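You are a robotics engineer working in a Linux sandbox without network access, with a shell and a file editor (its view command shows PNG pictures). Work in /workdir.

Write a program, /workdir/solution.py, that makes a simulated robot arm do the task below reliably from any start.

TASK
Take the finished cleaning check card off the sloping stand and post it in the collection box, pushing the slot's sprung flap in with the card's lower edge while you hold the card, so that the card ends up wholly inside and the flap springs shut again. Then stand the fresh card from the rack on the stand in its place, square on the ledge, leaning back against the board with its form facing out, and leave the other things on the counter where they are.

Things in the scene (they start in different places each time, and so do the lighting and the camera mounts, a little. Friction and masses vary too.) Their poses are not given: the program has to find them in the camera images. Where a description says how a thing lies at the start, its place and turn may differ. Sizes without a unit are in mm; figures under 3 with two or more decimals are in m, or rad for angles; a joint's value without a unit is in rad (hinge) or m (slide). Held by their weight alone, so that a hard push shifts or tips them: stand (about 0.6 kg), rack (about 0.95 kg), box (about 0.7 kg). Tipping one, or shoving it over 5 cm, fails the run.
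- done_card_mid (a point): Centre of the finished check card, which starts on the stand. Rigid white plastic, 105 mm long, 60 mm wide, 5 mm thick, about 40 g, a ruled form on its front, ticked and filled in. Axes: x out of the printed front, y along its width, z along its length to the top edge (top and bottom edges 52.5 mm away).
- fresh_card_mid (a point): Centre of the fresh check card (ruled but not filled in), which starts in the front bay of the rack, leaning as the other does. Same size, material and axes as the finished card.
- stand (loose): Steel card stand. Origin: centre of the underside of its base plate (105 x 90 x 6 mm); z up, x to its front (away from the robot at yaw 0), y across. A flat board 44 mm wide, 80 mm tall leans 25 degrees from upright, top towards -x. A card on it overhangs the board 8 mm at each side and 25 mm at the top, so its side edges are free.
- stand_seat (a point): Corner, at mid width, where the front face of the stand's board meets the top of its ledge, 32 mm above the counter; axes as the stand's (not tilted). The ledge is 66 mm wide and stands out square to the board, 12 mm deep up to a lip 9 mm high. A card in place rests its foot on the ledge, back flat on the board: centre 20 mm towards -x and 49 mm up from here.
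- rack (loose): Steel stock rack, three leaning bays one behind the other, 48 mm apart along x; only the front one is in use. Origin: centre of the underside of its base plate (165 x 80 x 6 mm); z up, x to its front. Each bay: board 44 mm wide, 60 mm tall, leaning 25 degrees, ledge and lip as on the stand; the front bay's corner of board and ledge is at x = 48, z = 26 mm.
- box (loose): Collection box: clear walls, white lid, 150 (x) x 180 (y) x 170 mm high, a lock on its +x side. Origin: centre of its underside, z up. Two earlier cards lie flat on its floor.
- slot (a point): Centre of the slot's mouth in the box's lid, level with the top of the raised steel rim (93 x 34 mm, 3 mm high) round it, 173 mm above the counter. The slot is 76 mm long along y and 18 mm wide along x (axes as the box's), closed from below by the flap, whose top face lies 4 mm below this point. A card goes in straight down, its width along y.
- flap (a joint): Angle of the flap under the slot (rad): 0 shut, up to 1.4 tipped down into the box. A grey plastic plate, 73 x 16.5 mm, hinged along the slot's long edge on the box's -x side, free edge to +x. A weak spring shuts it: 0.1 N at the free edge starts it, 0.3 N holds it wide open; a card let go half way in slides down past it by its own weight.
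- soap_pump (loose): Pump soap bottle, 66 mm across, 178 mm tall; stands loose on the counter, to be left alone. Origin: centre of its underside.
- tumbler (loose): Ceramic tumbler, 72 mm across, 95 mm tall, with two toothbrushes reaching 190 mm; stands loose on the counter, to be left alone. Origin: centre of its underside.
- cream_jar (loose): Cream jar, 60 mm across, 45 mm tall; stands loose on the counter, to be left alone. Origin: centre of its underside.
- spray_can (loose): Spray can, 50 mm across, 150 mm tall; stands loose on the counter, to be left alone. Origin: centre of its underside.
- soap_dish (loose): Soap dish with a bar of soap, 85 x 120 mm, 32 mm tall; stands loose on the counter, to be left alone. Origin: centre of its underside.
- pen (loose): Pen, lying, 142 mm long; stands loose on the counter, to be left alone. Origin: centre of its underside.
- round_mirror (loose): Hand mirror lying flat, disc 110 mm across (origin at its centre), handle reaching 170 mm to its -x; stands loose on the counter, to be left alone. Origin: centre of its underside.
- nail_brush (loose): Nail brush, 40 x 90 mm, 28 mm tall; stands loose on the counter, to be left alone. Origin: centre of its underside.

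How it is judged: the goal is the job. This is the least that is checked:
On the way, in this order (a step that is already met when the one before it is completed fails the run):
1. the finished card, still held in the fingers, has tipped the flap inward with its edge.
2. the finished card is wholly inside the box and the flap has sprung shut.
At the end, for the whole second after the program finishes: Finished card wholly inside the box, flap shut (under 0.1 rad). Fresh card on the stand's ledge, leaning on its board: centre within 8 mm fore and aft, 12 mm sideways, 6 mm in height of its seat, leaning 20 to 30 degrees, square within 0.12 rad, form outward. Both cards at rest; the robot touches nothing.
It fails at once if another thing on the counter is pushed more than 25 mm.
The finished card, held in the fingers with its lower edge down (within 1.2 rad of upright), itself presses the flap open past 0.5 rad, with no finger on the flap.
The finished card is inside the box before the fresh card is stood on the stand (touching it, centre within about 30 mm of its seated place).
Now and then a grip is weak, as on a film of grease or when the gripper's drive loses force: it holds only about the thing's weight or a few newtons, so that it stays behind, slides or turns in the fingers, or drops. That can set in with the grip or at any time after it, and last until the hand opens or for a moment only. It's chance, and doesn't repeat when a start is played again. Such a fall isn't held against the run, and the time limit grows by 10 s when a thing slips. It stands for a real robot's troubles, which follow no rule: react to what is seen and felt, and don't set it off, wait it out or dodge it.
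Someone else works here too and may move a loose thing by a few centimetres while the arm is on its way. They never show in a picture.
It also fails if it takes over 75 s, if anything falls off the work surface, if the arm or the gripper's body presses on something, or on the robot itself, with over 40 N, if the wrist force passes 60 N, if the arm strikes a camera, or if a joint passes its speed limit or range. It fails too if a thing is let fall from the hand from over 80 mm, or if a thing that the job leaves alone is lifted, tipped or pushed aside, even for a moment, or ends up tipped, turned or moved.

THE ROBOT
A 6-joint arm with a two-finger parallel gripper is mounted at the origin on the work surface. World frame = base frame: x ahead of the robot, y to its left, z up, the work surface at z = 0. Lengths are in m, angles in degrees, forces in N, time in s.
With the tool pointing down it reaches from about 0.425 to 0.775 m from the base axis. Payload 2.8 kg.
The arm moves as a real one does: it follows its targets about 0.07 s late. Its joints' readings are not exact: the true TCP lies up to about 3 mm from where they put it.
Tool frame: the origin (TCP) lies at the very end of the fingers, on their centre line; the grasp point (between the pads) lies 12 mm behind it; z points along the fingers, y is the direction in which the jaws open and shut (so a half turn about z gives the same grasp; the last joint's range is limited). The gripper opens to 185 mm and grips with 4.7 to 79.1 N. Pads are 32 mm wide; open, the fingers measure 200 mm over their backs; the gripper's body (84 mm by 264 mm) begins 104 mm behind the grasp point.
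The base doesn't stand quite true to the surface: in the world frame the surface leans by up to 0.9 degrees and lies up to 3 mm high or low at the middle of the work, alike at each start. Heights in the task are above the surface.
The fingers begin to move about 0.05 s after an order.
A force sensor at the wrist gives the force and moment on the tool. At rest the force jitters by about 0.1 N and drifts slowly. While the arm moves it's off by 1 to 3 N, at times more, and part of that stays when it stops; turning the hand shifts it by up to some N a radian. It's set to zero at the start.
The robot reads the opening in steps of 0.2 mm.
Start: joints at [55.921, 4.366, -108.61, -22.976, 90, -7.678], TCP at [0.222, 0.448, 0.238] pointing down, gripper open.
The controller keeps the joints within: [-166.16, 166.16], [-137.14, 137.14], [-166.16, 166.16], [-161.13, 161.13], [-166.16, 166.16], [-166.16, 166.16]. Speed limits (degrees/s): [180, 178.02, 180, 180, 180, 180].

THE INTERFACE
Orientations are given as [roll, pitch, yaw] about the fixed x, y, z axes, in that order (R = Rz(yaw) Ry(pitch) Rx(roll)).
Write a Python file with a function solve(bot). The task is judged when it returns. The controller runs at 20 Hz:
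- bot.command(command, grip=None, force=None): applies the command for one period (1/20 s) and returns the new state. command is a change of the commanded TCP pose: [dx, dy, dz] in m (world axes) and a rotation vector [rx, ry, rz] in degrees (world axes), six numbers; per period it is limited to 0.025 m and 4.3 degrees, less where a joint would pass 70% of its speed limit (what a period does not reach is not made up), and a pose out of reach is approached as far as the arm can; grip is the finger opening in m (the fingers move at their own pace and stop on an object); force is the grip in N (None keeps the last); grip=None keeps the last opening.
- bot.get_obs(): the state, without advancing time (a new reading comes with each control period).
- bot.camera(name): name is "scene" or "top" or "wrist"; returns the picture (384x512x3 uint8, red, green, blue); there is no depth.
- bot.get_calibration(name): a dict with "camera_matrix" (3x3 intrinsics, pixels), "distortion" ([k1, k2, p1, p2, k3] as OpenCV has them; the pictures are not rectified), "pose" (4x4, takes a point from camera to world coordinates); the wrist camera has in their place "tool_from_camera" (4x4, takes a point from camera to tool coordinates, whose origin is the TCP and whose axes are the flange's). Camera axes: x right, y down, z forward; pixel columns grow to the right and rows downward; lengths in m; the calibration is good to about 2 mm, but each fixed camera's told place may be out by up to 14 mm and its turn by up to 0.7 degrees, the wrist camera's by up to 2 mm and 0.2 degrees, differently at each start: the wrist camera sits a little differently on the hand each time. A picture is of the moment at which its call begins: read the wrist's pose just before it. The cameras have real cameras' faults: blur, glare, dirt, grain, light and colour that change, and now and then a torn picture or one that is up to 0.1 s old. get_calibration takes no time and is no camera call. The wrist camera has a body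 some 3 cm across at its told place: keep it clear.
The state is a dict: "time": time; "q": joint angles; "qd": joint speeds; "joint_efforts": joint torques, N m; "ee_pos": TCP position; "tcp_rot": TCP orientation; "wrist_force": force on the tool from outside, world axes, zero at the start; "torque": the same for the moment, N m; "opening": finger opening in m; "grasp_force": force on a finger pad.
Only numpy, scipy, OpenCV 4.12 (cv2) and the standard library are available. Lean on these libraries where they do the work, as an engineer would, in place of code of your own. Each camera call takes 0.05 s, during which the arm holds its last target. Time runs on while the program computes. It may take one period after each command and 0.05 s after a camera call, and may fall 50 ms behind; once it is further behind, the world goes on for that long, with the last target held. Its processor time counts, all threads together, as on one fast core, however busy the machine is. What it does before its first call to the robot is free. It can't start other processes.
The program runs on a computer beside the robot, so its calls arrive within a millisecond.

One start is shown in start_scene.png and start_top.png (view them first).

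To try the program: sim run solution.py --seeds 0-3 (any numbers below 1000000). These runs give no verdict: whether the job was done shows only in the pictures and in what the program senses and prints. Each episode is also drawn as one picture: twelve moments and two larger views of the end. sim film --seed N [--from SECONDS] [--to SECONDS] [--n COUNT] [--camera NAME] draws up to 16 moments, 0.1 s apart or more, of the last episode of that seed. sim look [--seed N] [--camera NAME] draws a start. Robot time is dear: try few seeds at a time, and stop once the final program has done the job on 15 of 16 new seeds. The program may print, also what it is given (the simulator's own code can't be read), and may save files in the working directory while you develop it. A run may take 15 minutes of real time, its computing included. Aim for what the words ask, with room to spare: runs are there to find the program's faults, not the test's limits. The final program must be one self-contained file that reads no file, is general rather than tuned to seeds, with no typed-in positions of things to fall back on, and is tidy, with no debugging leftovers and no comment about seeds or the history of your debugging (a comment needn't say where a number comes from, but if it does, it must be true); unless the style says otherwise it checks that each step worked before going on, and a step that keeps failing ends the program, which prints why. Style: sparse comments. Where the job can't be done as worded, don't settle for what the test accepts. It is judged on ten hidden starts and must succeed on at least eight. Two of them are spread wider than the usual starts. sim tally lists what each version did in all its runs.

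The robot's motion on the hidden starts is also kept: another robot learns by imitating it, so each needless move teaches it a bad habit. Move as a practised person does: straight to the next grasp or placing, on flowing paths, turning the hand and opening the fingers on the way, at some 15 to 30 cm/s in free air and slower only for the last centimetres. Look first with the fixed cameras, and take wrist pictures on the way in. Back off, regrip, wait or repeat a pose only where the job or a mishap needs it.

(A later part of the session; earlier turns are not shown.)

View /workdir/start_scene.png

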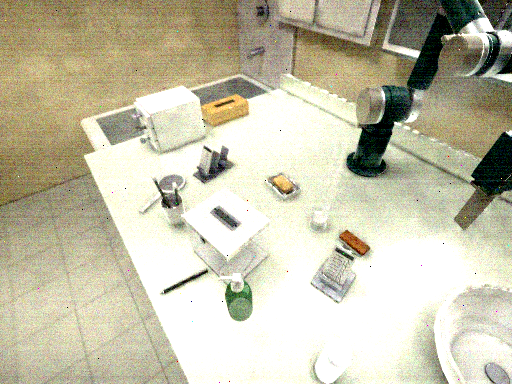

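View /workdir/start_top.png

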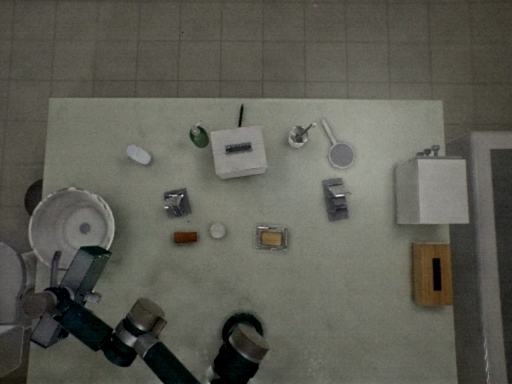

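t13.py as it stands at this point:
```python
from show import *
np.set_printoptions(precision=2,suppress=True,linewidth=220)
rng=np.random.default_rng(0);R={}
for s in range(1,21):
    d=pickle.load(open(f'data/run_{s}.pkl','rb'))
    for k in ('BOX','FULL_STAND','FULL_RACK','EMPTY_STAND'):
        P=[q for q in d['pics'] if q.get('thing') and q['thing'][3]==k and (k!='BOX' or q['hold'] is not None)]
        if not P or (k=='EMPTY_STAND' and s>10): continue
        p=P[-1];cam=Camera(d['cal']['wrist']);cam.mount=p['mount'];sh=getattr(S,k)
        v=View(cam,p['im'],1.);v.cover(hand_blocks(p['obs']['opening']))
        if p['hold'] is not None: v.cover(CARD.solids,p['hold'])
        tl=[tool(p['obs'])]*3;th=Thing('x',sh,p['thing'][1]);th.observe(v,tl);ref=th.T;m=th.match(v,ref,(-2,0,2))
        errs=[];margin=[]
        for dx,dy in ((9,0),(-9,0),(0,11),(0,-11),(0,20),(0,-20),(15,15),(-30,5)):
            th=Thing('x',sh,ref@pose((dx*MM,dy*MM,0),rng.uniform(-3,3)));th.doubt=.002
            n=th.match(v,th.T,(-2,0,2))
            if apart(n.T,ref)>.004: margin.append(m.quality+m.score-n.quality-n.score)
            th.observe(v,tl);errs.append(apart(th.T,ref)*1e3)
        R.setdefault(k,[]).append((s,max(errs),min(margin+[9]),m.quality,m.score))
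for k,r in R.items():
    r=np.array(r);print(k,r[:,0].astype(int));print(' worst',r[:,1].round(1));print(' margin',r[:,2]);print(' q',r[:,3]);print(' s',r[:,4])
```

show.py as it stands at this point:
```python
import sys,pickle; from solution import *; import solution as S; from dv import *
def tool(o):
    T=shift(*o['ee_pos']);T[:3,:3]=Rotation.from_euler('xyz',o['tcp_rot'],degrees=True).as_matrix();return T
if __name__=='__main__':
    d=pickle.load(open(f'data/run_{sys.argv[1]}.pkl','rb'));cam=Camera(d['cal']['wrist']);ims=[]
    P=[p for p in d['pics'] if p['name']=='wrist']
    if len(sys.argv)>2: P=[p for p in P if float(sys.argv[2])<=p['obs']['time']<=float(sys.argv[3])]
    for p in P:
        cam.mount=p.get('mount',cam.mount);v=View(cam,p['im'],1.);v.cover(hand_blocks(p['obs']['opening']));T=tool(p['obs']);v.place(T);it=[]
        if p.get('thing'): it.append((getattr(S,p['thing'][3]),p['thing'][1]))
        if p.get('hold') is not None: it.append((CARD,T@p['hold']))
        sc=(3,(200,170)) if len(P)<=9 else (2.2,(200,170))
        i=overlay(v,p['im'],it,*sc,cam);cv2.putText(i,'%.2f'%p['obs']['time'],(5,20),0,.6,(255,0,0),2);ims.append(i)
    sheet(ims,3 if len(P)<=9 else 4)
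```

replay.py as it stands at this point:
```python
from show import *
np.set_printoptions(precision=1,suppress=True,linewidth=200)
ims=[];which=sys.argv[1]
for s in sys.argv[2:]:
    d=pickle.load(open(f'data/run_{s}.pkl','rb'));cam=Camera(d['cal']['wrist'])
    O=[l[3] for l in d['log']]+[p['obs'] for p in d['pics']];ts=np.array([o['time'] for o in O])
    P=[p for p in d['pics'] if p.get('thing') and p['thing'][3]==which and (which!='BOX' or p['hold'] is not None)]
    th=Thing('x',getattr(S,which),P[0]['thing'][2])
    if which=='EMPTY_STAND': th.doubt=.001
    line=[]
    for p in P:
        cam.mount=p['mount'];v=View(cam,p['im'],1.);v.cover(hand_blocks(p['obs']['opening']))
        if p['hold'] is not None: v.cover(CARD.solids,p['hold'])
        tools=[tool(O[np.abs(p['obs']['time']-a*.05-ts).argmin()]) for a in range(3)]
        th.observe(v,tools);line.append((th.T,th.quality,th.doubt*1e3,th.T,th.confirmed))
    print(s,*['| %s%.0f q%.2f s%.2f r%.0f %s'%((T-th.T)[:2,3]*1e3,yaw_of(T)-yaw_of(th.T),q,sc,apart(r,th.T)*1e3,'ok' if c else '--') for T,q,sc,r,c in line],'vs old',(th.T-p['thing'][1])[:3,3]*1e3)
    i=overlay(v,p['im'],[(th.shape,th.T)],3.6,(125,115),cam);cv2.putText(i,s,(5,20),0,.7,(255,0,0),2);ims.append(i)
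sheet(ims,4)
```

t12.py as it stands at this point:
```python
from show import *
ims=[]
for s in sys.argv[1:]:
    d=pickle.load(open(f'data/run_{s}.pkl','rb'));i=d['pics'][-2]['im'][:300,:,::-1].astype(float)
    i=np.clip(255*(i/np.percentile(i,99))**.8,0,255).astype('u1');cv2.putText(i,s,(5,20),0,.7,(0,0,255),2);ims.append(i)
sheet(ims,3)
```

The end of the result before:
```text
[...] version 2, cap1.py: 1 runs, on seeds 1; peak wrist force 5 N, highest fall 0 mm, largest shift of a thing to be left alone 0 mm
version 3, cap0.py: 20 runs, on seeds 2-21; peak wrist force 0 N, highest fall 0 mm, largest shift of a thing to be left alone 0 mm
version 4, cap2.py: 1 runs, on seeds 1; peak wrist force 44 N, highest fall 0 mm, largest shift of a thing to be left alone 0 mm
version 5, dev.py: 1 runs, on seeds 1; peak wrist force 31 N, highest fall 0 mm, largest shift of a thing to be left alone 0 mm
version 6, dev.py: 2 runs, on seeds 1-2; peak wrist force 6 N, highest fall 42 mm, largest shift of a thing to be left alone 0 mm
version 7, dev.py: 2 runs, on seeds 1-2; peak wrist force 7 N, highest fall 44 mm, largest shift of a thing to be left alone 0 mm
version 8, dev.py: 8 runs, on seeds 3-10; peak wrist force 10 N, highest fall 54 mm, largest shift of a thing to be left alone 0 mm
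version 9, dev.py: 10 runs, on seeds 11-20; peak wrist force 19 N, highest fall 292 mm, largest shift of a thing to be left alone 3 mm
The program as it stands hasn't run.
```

```bash
cd /workdir && cat dv.py && sed -i 's/tl=\[tool(p\[.obs.\])\]\*3;/&v.place(tl[0]);/' t13.py && sed -i 's/        th.observe(v,tools);line/        v.place(tools[0]);th.observe(v,tools);line/' replay.py && python3 t13.py && python3 replay.py BOX 1 2 3 4 5 6 7 8 9 10 11 12 13 14 15 16 17 19 20
```

```text
import cv2,numpy as np
def overlay(view,img,items,scale=5,size=(150,130),cam=None):
    if cam is not None: img=cv2.remap(img,*cam.maps,cv2.INTER_LINEAR)
    pts=[[a[e[4]] for a in e[:4]] for e in [view.edges(s,T) for s,T in items]]
    allp=np.vstack([p[1] for p in pts]+[np.zeros((0,2))])
    c=(allp.min(0)+allp.max(0))/2 if len(allp) else np.array([256,192])
    x0=int(np.clip(c[0]-size[0]/2,0,512-size[0]));y0=int(np.clip(c[1]-size[1]/2,0,384-size[1]))
    i=img[y0:y0+size[1],x0:x0+size[0],::-1].astype(float)
    i=np.clip(255*(i/max(np.percentile(i,99),1))**.7,0,255).astype('u1')
    i=cv2.resize(i,None,fx=scale,fy=scale,interpolation=cv2.INTER_CUBIC)
    for (_,px,al,w),col in zip(pts,[(0,0,255),(0,255,0),(255,0,0),(0,255,255)]*3):
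        for p,a in zip(px,al):
            q=(p-[x0,y0]+.5)*scale-.5
            cv2.line(i,tuple(np.round((q-a*3)*16).astype(int)),tuple(np.round((q+a*3)*16).astype(int)),col,1,cv2.LINE_AA,4)
    return i
def sheet(ims,n,fn='v.png'):
    ims=list(ims)
    while len(ims)%n: ims.append(np.zeros_like(ims[0]))
    cv2.imwrite(fn,np.vstack([np.hstack(ims[i:i+n]) for i in range(0,len(ims),n)]))
BOX [ 1  2  3  4  5  6  7  8  9 10 11 12 13 14 15 16 17 19 20]
 worst [1.7 0.1 0.2 0.1 1.3 0.8 2.4 1.9 0.1 0.7 0.1 0.4 0.4 0.1 0.2 0.1 0.4 0.2 0.7]
 margin [0.24 0.52 0.28 0.46 0.42 0.19 0.24 0.31 0.22 0.37 0.37 0.33 0.46 0.49 0.27 0.38 0.25 0.3  0.33]
 q [0.59 0.86 0.66 0.7  0.66 0.5  0.55 0.58 0.59 0.7  0.72 0.59 0.78 0.72 0.64 0.66 0.62 0.59 0.64]
 s [0.44 0.65 0.5  0.44 0.58 0.24 0.45 0.42 0.42 0.5  0.45 0.42 0.57 0.47 0.41 0.52 0.42 0.37 0.48]
FULL_STAND [ 1  2  3  4  5  6  7  8  9 10 11 12 13 14 15 16 17 18 19 20]
 worst [0.4 1.3 0.1 0.2 0.5 1.9 0.1 0.1 0.1 0.5 0.4 0.1 0.1 0.1 0.1 0.1 0.1 0.1 0.1 0.1]
 margin [0.4  0.36 0.52 0.44 0.32 0.35 0.66 0.42 0.49 0.33 0.47 0.53 0.62 0.63 0.66 0.4  0.53 0.5  0.56 0.19]
 q [0.68 0.71 0.68 0.63 0.55 0.62 0.78 0.71 0.73 0.63 0.68 0.74 0.76 0.8  0.78 0.61 0.79 0.71 0.77 0.7 ]
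 s [0.71 0.74 0.73 0.68 0.64 0.56 0.85 0.73 0.81 0.71 0.74 0.81 0.82 0.74 0.85 0.74 0.81 0.69 0.85 0.64]
FULL_RACK [ 1  2  3  4  5  6  7  8  9 10 12 14 15 16 17 20]
 worst [0.4 0.1 0.1 1.8 0.6 0.1 0.1 0.3 0.1 3.4 1.  1.2 0.5 0.1 4.4 0.1]
 margin [0.49 0.63 0.59 0.44 0.52 0.75 0.73 0.52 0.61 0.4  0.58 0.53 0.62 0.77 0.07 0.46]
 q [0.67 0.75 0.75 0.72 0.71 0.72 0.75 0.69 0.69 0.7  0.67 0.68 0.69 0.8  0.72 0.7 ]
 s [0.77 0.79 0.76 0.72 0.78 0.77 0.87 0.79 0.75 0.72 0.74 0.71 0.8  0.88 0.64 0.73]
EMPTY_STAND [ 1  2  3  4  5  6  7  8  9 10]
 worst [3.4 0.1 0.1 0.1 0.1 1.3 0.1 0.3 0.6 0.1]
 margin [0.29 0.42 0.5  0.59 0.56 0.31 0.53 0.46 0.35 0.44]
 q [0.69 0.68 0.7  0.71 0.69 0.58 0.68 0.68 0.62 0.58]
 s [0.47 0.52 0.53 0.61 0.53 0.39 0.48 0.53 0.54 0.57]
1 | [0.3 1.9]0 q0.49 s5.87 r2 -- | [0.4 0.4]0 q0.82 s4.15 r1 -- | [ 0.4 -0.2]-0 q0.73 s3.44 r0 -- | [0. 0.]0 q0.59 s2.25 r0 -- vs old [-0.4  1.   0.1]
2 | [ 0.3 -3.3]0 q0.55 s5.75 r3 -- | [ 0.1 -1.9]-0 q0.69 s3.91 r2 -- | [0. 0.]0 q0.86 s2.68 r0 -- vs old [-0. -0.  0.]
3 | [ 14.4 -23.1]1 q0.31 s20.00 r27 -- | [0.  0.2]-0 q0.36 s6.63 r0 -- | [-0.2  1.2]-1 q0.46 s2.93 r1 -- | [0. 0.]0 q0.67 s1.78 r0 -- vs old [-0.3  0.4  0. ]
4 | [-1.  -1.2]-0 q0.64 s5.93 r2 -- | [-0.  -0.4]-0 q0.58 s4.31 r0 -- | [0. 0.]0 q0.70 s2.79 r0 -- vs old [ 0.  -0.6 -0.1]
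5 | [-0.6 -0.9]1 q0.63 s5.32 r1 -- | [0. 0.]0 q0.82 s2.35 r0 -- vs old [ 0.   0.6 -0. ]
6 | [-3.3  3.2]-1 q0.45 s6.03 r5 -- | [0. 0.]0 q0.50 s1.67 r0 -- vs old [ 0.2 -0.1 -0. ]
7 | [-0.6  0.4]-1 q0.77 s5.38 r1 -- | [-0.4  0.7]-1 q0.59 s3.91 r1 -- | [0. 0.]0 q0.61 s2.62 r0 -- vs old [ 0.5 -0.2  0. ]
8 | [ -9.8 -25.1]2 q0.71 s6.44 r27 -- | [-0.1 -1.5]-0 q0.73 s2.60 r1 -- | [0. 0.]0 q0.55 s1.24 r0 ok vs old [-0.3  1.1 -0.1]
9 | [-3.7  4.1]0 q0.51 s6.13 r6 -- | [-0.7  0.1]-0 q0.63 s2.65 r1 -- | [0. 0.]0 q0.61 s0.86 r0 ok vs old [-0.1 -0.  -0.1]
10 | [0.1 2.7]-1 q0.49 s6.25 r3 -- | [-0.1  1.5]-0 q0.48 s4.33 r1 -- | [0. 0.]0 q0.69 s2.76 r0 -- vs old [0.2 0.3 0. ]
11 | [-1.4  3.4]0 q0.42 s5.78 r4 -- | [-1.1  0.6]0 q0.79 s2.26 r1 -- | [0. 0.]0 q0.74 s1.23 r0 ok vs old [ 0.   0.1 -0. ]
12 | [0.2 1.4]-1 q0.40 s6.19 r1 -- | [-0.2  0.9]-0 q0.48 s4.40 r1 -- | [-0.3  1.9]-0 q0.60 s2.70 r2 -- | [-0.2  0.3]0 q0.64 s1.37 r0 ok | [0. 0.]0 q0.59 s0.90 r0 ok vs old [ 0.   0.1 -0.1]
13 | [0.2 0.6]-0 q0.52 s6.07 r1 -- | [0.3 1.5]-0 q0.55 s4.28 r2 -- | [0. 0.]0 q0.78 s2.74 r0 -- vs old [ 0.  -0.1 -0.1]
14 | [-2.7 19.7]2 q0.32 s20.00 r20 -- | [-0.1  2.6]1 q0.48 s2.39 r3 -- | [0. 0.]0 q0.72 s1.45 r0 ok vs old [ 0.2 -0.5  0.1]
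15 | [-0.9 10.6]2 q0.29 s20.00 r11 -- | [-1.1  0.9]-0 q0.53 s2.41 r1 -- | [0. 0.]0 q0.65 s0.98 r0 ok vs old [-0.  -0.  -0.1]
16 | [1.5 9.2]-1 q0.55 s5.84 r9 -- | [0.7 3. ]-0 q0.60 s4.98 r3 -- | [0. 0.]0 q0.66 s2.22 r0 -- vs old [ 0.   0.3 -0.1]
17 | [-8.4 12.2]1 q0.38 s20.00 r15 -- | [-1.   0.1]1 q0.60 s2.36 r1 -- | [0.2 0.2]1 q0.65 s1.65 r0 -- | [0. 0.]0 q0.59 s1.57 r0 -- vs old [-2.   1.2 -0. ]
19 | [ 2.8 13. ]2 q0.36 s20.00 r13 -- | [0. 0.]0 q0.58 s3.12 r0 -- vs old [ -1.7 -11.1   0. ]
20 | [ -3.2 -17. ]-1 q0.64 s6.21 r17 -- | [-5.6 -2.5]-0 q0.54 s3.62 r6 -- | [-0.2 -0.4]-0 q0.73 s1.34 r0 -- | [0. 0.]0 q0.58 s1.21 r0 ok vs old [-0.1 -0.1  0.1]
```

```bash
cd /workdir && cat > t14.py <<'E'
from show import *
ims=[]
for s in (12,16,17,19,18,11):
    d=pickle.load(open(f'data/run_{s}.pkl','rb'))
    for p in d['pics'][-2:]:
        i=p['im'][:,:,::-1].copy();cv2.putText(i,str(s),(5,20),0,.7,(0,0,255),2);ims.append(i)
    print(s,d['state']['last'][:3,3],p['obs']['ee_pos'],p['obs']['tcp_rot'],d['state']['box'][:3,3])
print(p['mount'],d['cal']['wrist']['camera_matrix'])
sheet(ims,4)
E
python3 t14.py
```

View /workdir/v.png

```text
12 [ 0.54132815 -0.22191813  0.15905393] [ 0.54167273 -0.14075827  0.26054162] [-1.79979418e+02 -1.24716637e-01  7.86958819e+01] [ 0.52564464 -0.00903709 -0.00166502]
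16 [0.52187232 0.01247481 0.25630537] [0.52173981 0.09344101 0.26031769] [-1.79959974e+02 -1.12921758e-01  9.70524105e+01] [ 0.55047064  0.02036281 -0.00108382]
17 [0.49703467 0.04245835 0.25298697] [0.49722179 0.12274364 0.26051441] [-1.79983131e+02 -1.01722184e-01  9.23578647e+01] [ 0.56902432 -0.00635012 -0.00115663]
19 [0.43836571 0.06943485 0.22071414] [0.43946635 0.06974    0.26034552] [-1.79993541e+02 -1.43109690e-01  7.75215432e+01] [ 0.44014599  0.07025926 -0.00226226]
18 [0.58091693 0.35593713 0.15576323] [0.58148602 0.43508988 0.25877219] [-1.79849424e+02 -2.55992450e-02  8.99090701e+01] [ 0.58346866  0.02770299 -0.0007026 ]
11 [0.5305906  0.07847607 0.18263674] [0.53070897 0.15946827 0.26125303] [ 1.79941641e+02 -1.29481463e-01  7.57688005e+01] [ 0.53239025  0.07941499 -0.00095551]
[[-6.40771074e-05 -9.75064330e-01 -2.21922390e-01  7.15417044e-02]
 [ 9.99999965e-01 -1.19353394e-04  2.35668569e-04 -8.72144615e-03]
 [-2.56279206e-04 -2.21922368e-01  9.75064304e-01 -2.09704216e-01]
 [ 0.00000000e+00  0.00000000e+00  0.00000000e+00  1.00000000e+00]] [[311.04    0.    256.26 ]
 [  0.    310.752 193.084]
 [  0.      0.      1.   ]]
```

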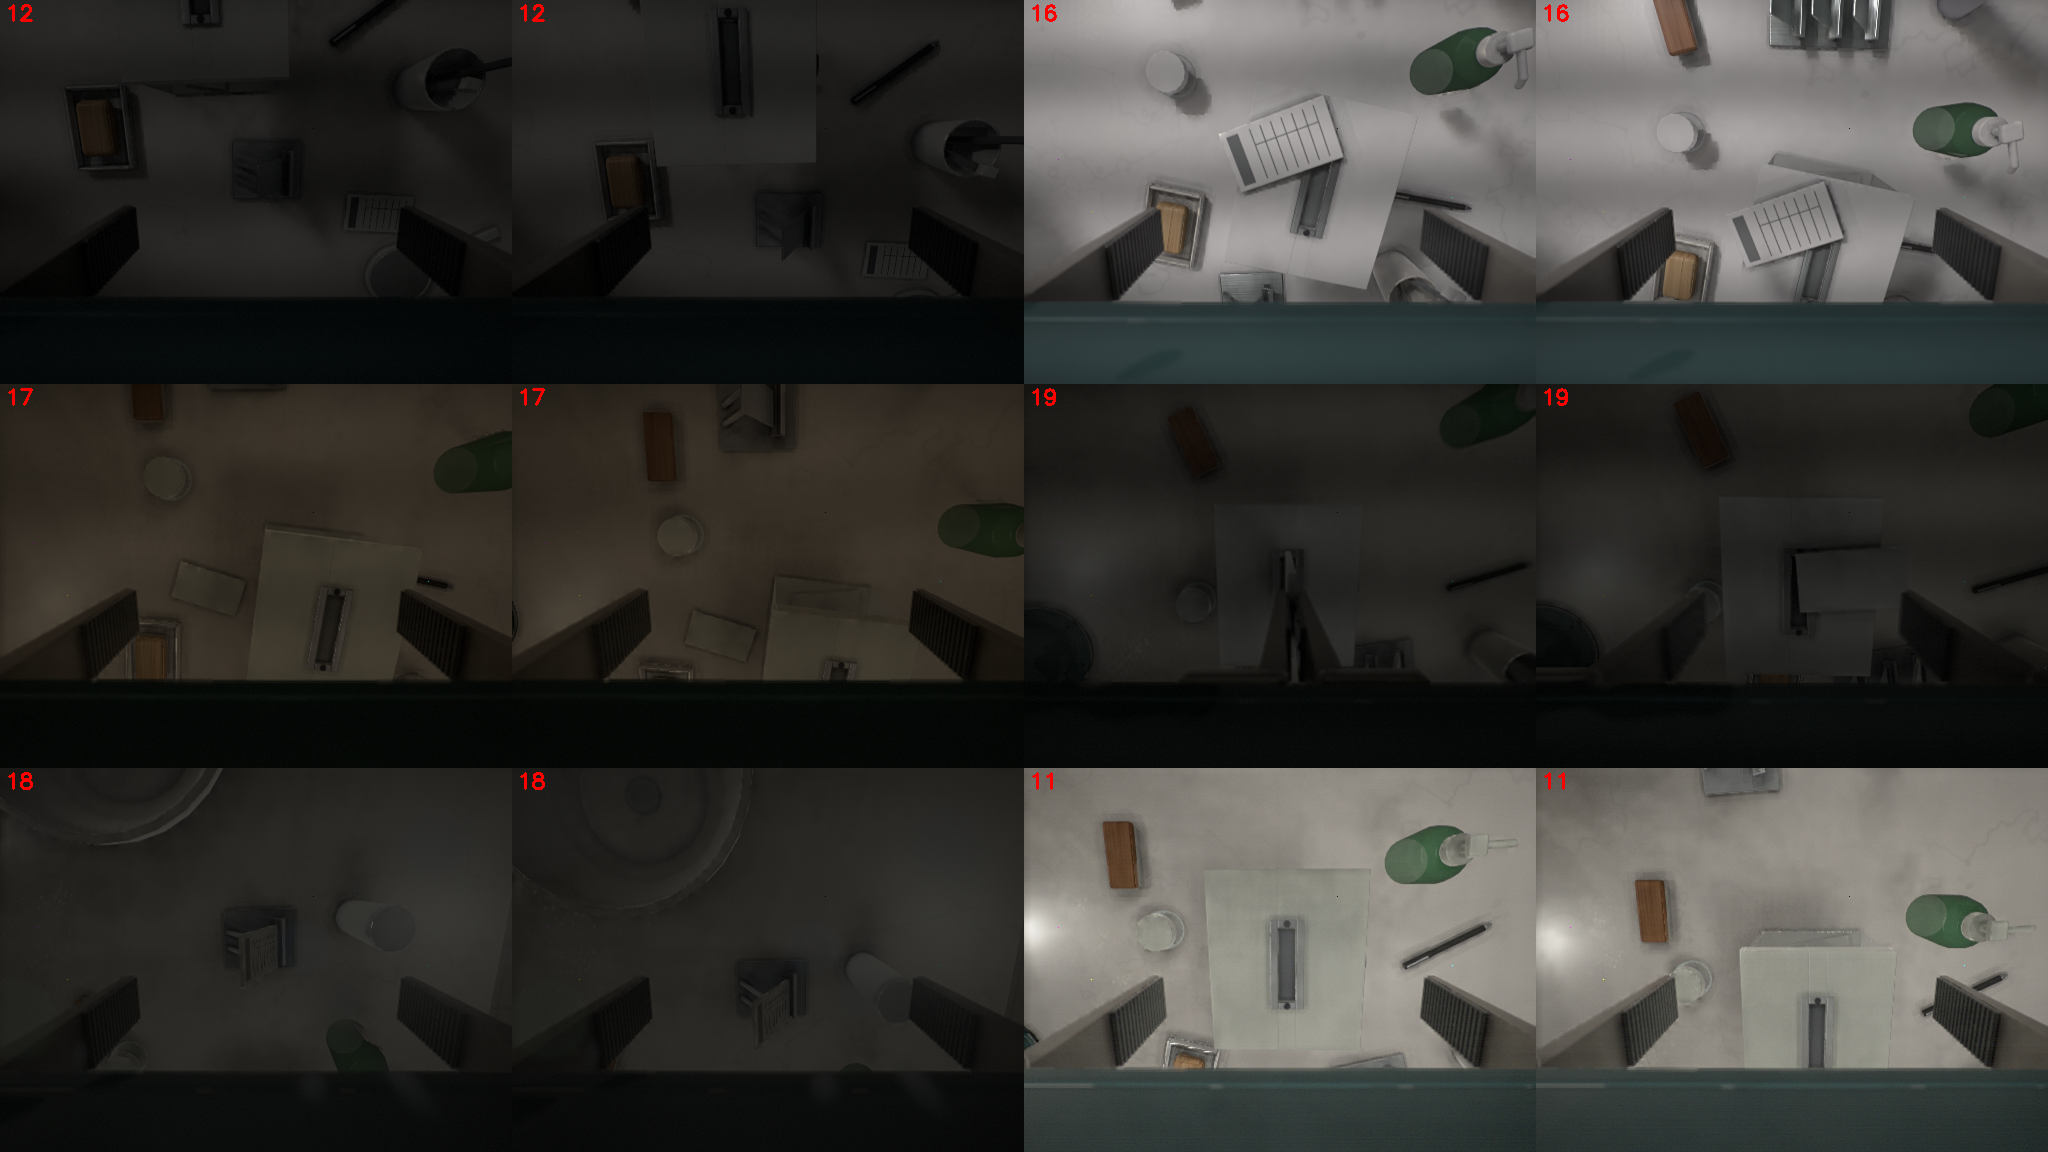

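```bash
cd /workdir && cat > t15.py <<'E'
from show import *
import time
np.set_printoptions(precision=2,suppress=True,linewidth=200)
BLANK = Shape([Block(ORIGIN, (-2.5, 2.5), (-30, 30), (-52.5, 52.5), 1.0, 0.4, spacing=5)])
FLAT = shift(z=CARD_THICKNESS / 2) @ pose(lean=90)
def lying(view, near, box):
    found=[]
    for height, centre, half in ((0, near, 0.18), (0.172, box, 0.09)):
        shifts = grid(half, half, 3 * MM)
        over_box = (np.abs(apply(inv(box), centre[:3, 3] + shifts)[:, :2]) < (0.09, 0.105)).all(1)
        shifts = shifts[over_box == (height > 0)]
        poses = [on_counter(centre[:2, 3], yaw, height) @ FLAT for yaw in range(0, 180, 6)]
        scores = view.scores(BLANK, poses, shifts, 1.0, 50)
        for _ in range(4):
            i, j = np.unravel_index(scores.argmax(), scores.shape)
            c=scores[i,j]
            scores[:, norm(shifts - shifts[j], axis=1) < 0.015] = -1
            T = shift(*shifts[j]) @ poses[i]
            T, score = view.search(BLANK, [moved(T, np.r_[0,0,0,0,0,a]) for a in np.radians(range(-4,5,2))], grid(4*MM,4*MM,MM), 0)
            T, q = view.fit(BLANK, T, T, information((20,20,3),(2,2,10)))
            found.append((q+score,q,score,c,T))
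    return sorted(found,key=lambda f:-f[0])
ims=[]
for s in range(11,21):
    d=pickle.load(open(f'data/run_{s}.pkl','rb'));cam=Camera(d['cal']['wrist'])
    for p in d['pics'][-2:]:
        cam.mount=p['mount'];v=View(cam,p['im'],1.);v.cover(hand_blocks(p['obs']['opening']));v.place(tool(p['obs']))
        t=time.process_time();F=lying(v,d['state']['last'],d['state']['box'])
        T=F[0][4]
        def br(zs):
            pts=np.array([(2.5,y,z) for y in range(-20,21,4) for z in zs])*MM
            px=v.project(apply(T,pts))[0].astype('f4')[None]
            return np.median(cv2.remap(v.plain,px,None,cv2.INTER_LINEAR).mean(2))
        print(s,*['| %s %s'%(np.array(f[:4]),(f[4][:3,3]*1e3).round()) for f in F[:2]],'%.2f'%(time.process_time()-t),'%.2f %.2f'%(br((39,41,43))/br(range(-30,31,4)),br((-39,-41,-43))/br(range(-30,31,4))))
        i=overlay(v,p['im'],[(BLANK,T)],2,(200,170),cam);cv2.putText(i,str(s),(5,20),0,.7,(0,0,255),2);ims.append(i)
sheet(ims,5)
E
python3 t15.py
```

View /workdir/v.png

```text
11 | [1.04 0.56 0.48 0.37] [584. 106. 174.] | [0.96 0.52 0.44 0.34] [493. 128. 173.] 0.35 1.08 0.99
11 | [1.45 0.8  0.65 0.42] [493. 134. 174.] | [1.19 0.55 0.64 0.34] [521. 150. 174.] 0.33 1.00 1.01
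12 | [1.63 0.86 0.77 0.61] [ 712. -325.   -1.] | [1.35 0.71 0.64 0.49] [ 553. -204.    1.] 0.45 0.18 0.39
12 | [1.23 0.64 0.58 0.45] [563. -56. 174.] | [1.21 0.57 0.64 0.49] [ 552. -204.   -2.] 0.33 1.27 0.99
13 | [1.34 0.75 0.59 0.36] [718.   1.   2.] | [1.29 0.76 0.54 0.4 ] [714. -21.   2.] 0.27 1.02 1.00
13 | [1.32 0.73 0.59 0.31] [504. 122. 173.] | [1.24 0.71 0.53 0.39] [596. 105. 174.] 0.26 1.04 1.00
14 | [1.29 0.65 0.64 0.48] [ 540. -287.   -1.] | [1.18 0.62 0.56 0.4 ] [ 481. -273.   -1.] 0.37 1.01 0.64
14 | [1.19 0.64 0.56 0.41] [ 547. -288.   -1.] | [1.17 0.66 0.51 0.36] [ 491. -294.   -1.] 0.35 1.02 0.62
15 | [1.7  0.81 0.89 0.63] [ 327. -155.   -2.] | [1.67 0.83 0.85 0.6 ] [ 310. -152.   -2.] 0.60 0.63 1.03
15 | [1.62 0.79 0.83 0.66] [ 310. -152.   -0.] | [1.54 0.75 0.79 0.61] [ 313. -135.   -2.] 0.57 0.68 0.96
16 | [1.67 0.72 0.95 0.6 ] [514.  65. 173.] | [1.65 0.86 0.79 0.52] [ 360. -103.    1.] 0.41 0.72 1.06
16 | [1.57 0.68 0.89 0.64] [514.  65. 173.] | [1.42 0.69 0.73 0.5 ] [496.  56. 173.] 0.37 0.84 0.94
17 | [1.99 0.97 1.02 0.73] [416. -14.  -1.] | [1.56 0.72 0.83 0.59] [521.  40. 174.] 0.38 0.92 1.10
17 | [1.66 0.77 0.89 0.68] [416. -14.  -1.] | [1.34 0.74 0.6  0.38] [521.  73. 173.] 0.38 0.92 1.07
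18 | [1.39 0.76 0.63 0.46] [587. 355.   5.] | [1.28 0.69 0.6  0.39] [604. 355.   4.] 0.46 1.00 0.65
18 | [1.41 0.75 0.66 0.51] [577. 377.   5.] | [1.15 0.67 0.48 0.34] [563. 377.   5.] 0.45 1.07 1.16
19 | [1.12 0.61 0.5  0.36] [400. 107. 172.] | [0.97 0.61 0.36 0.3 ] [454.  94. 172.] 0.25 0.89 1.02
19 | [1.5  0.75 0.75 0.53] [488.  60. 172.] | [1.24 0.65 0.6  0.47] [401. 107. 173.] 0.26 0.97 1.00
20 | [1.61 0.82 0.79 0.55] [ 525. -399.   -2.] | [1.43 0.74 0.69 0.39] [ 500. -380.   -3.] 0.44 1.02 0.48
20 | [1.37 0.73 0.64 0.41] [ 468. -393.   -3.] | [1.18 0.59 0.6  0.42] [ 527. -400.   -3.] 0.47 1.10 0.69
```

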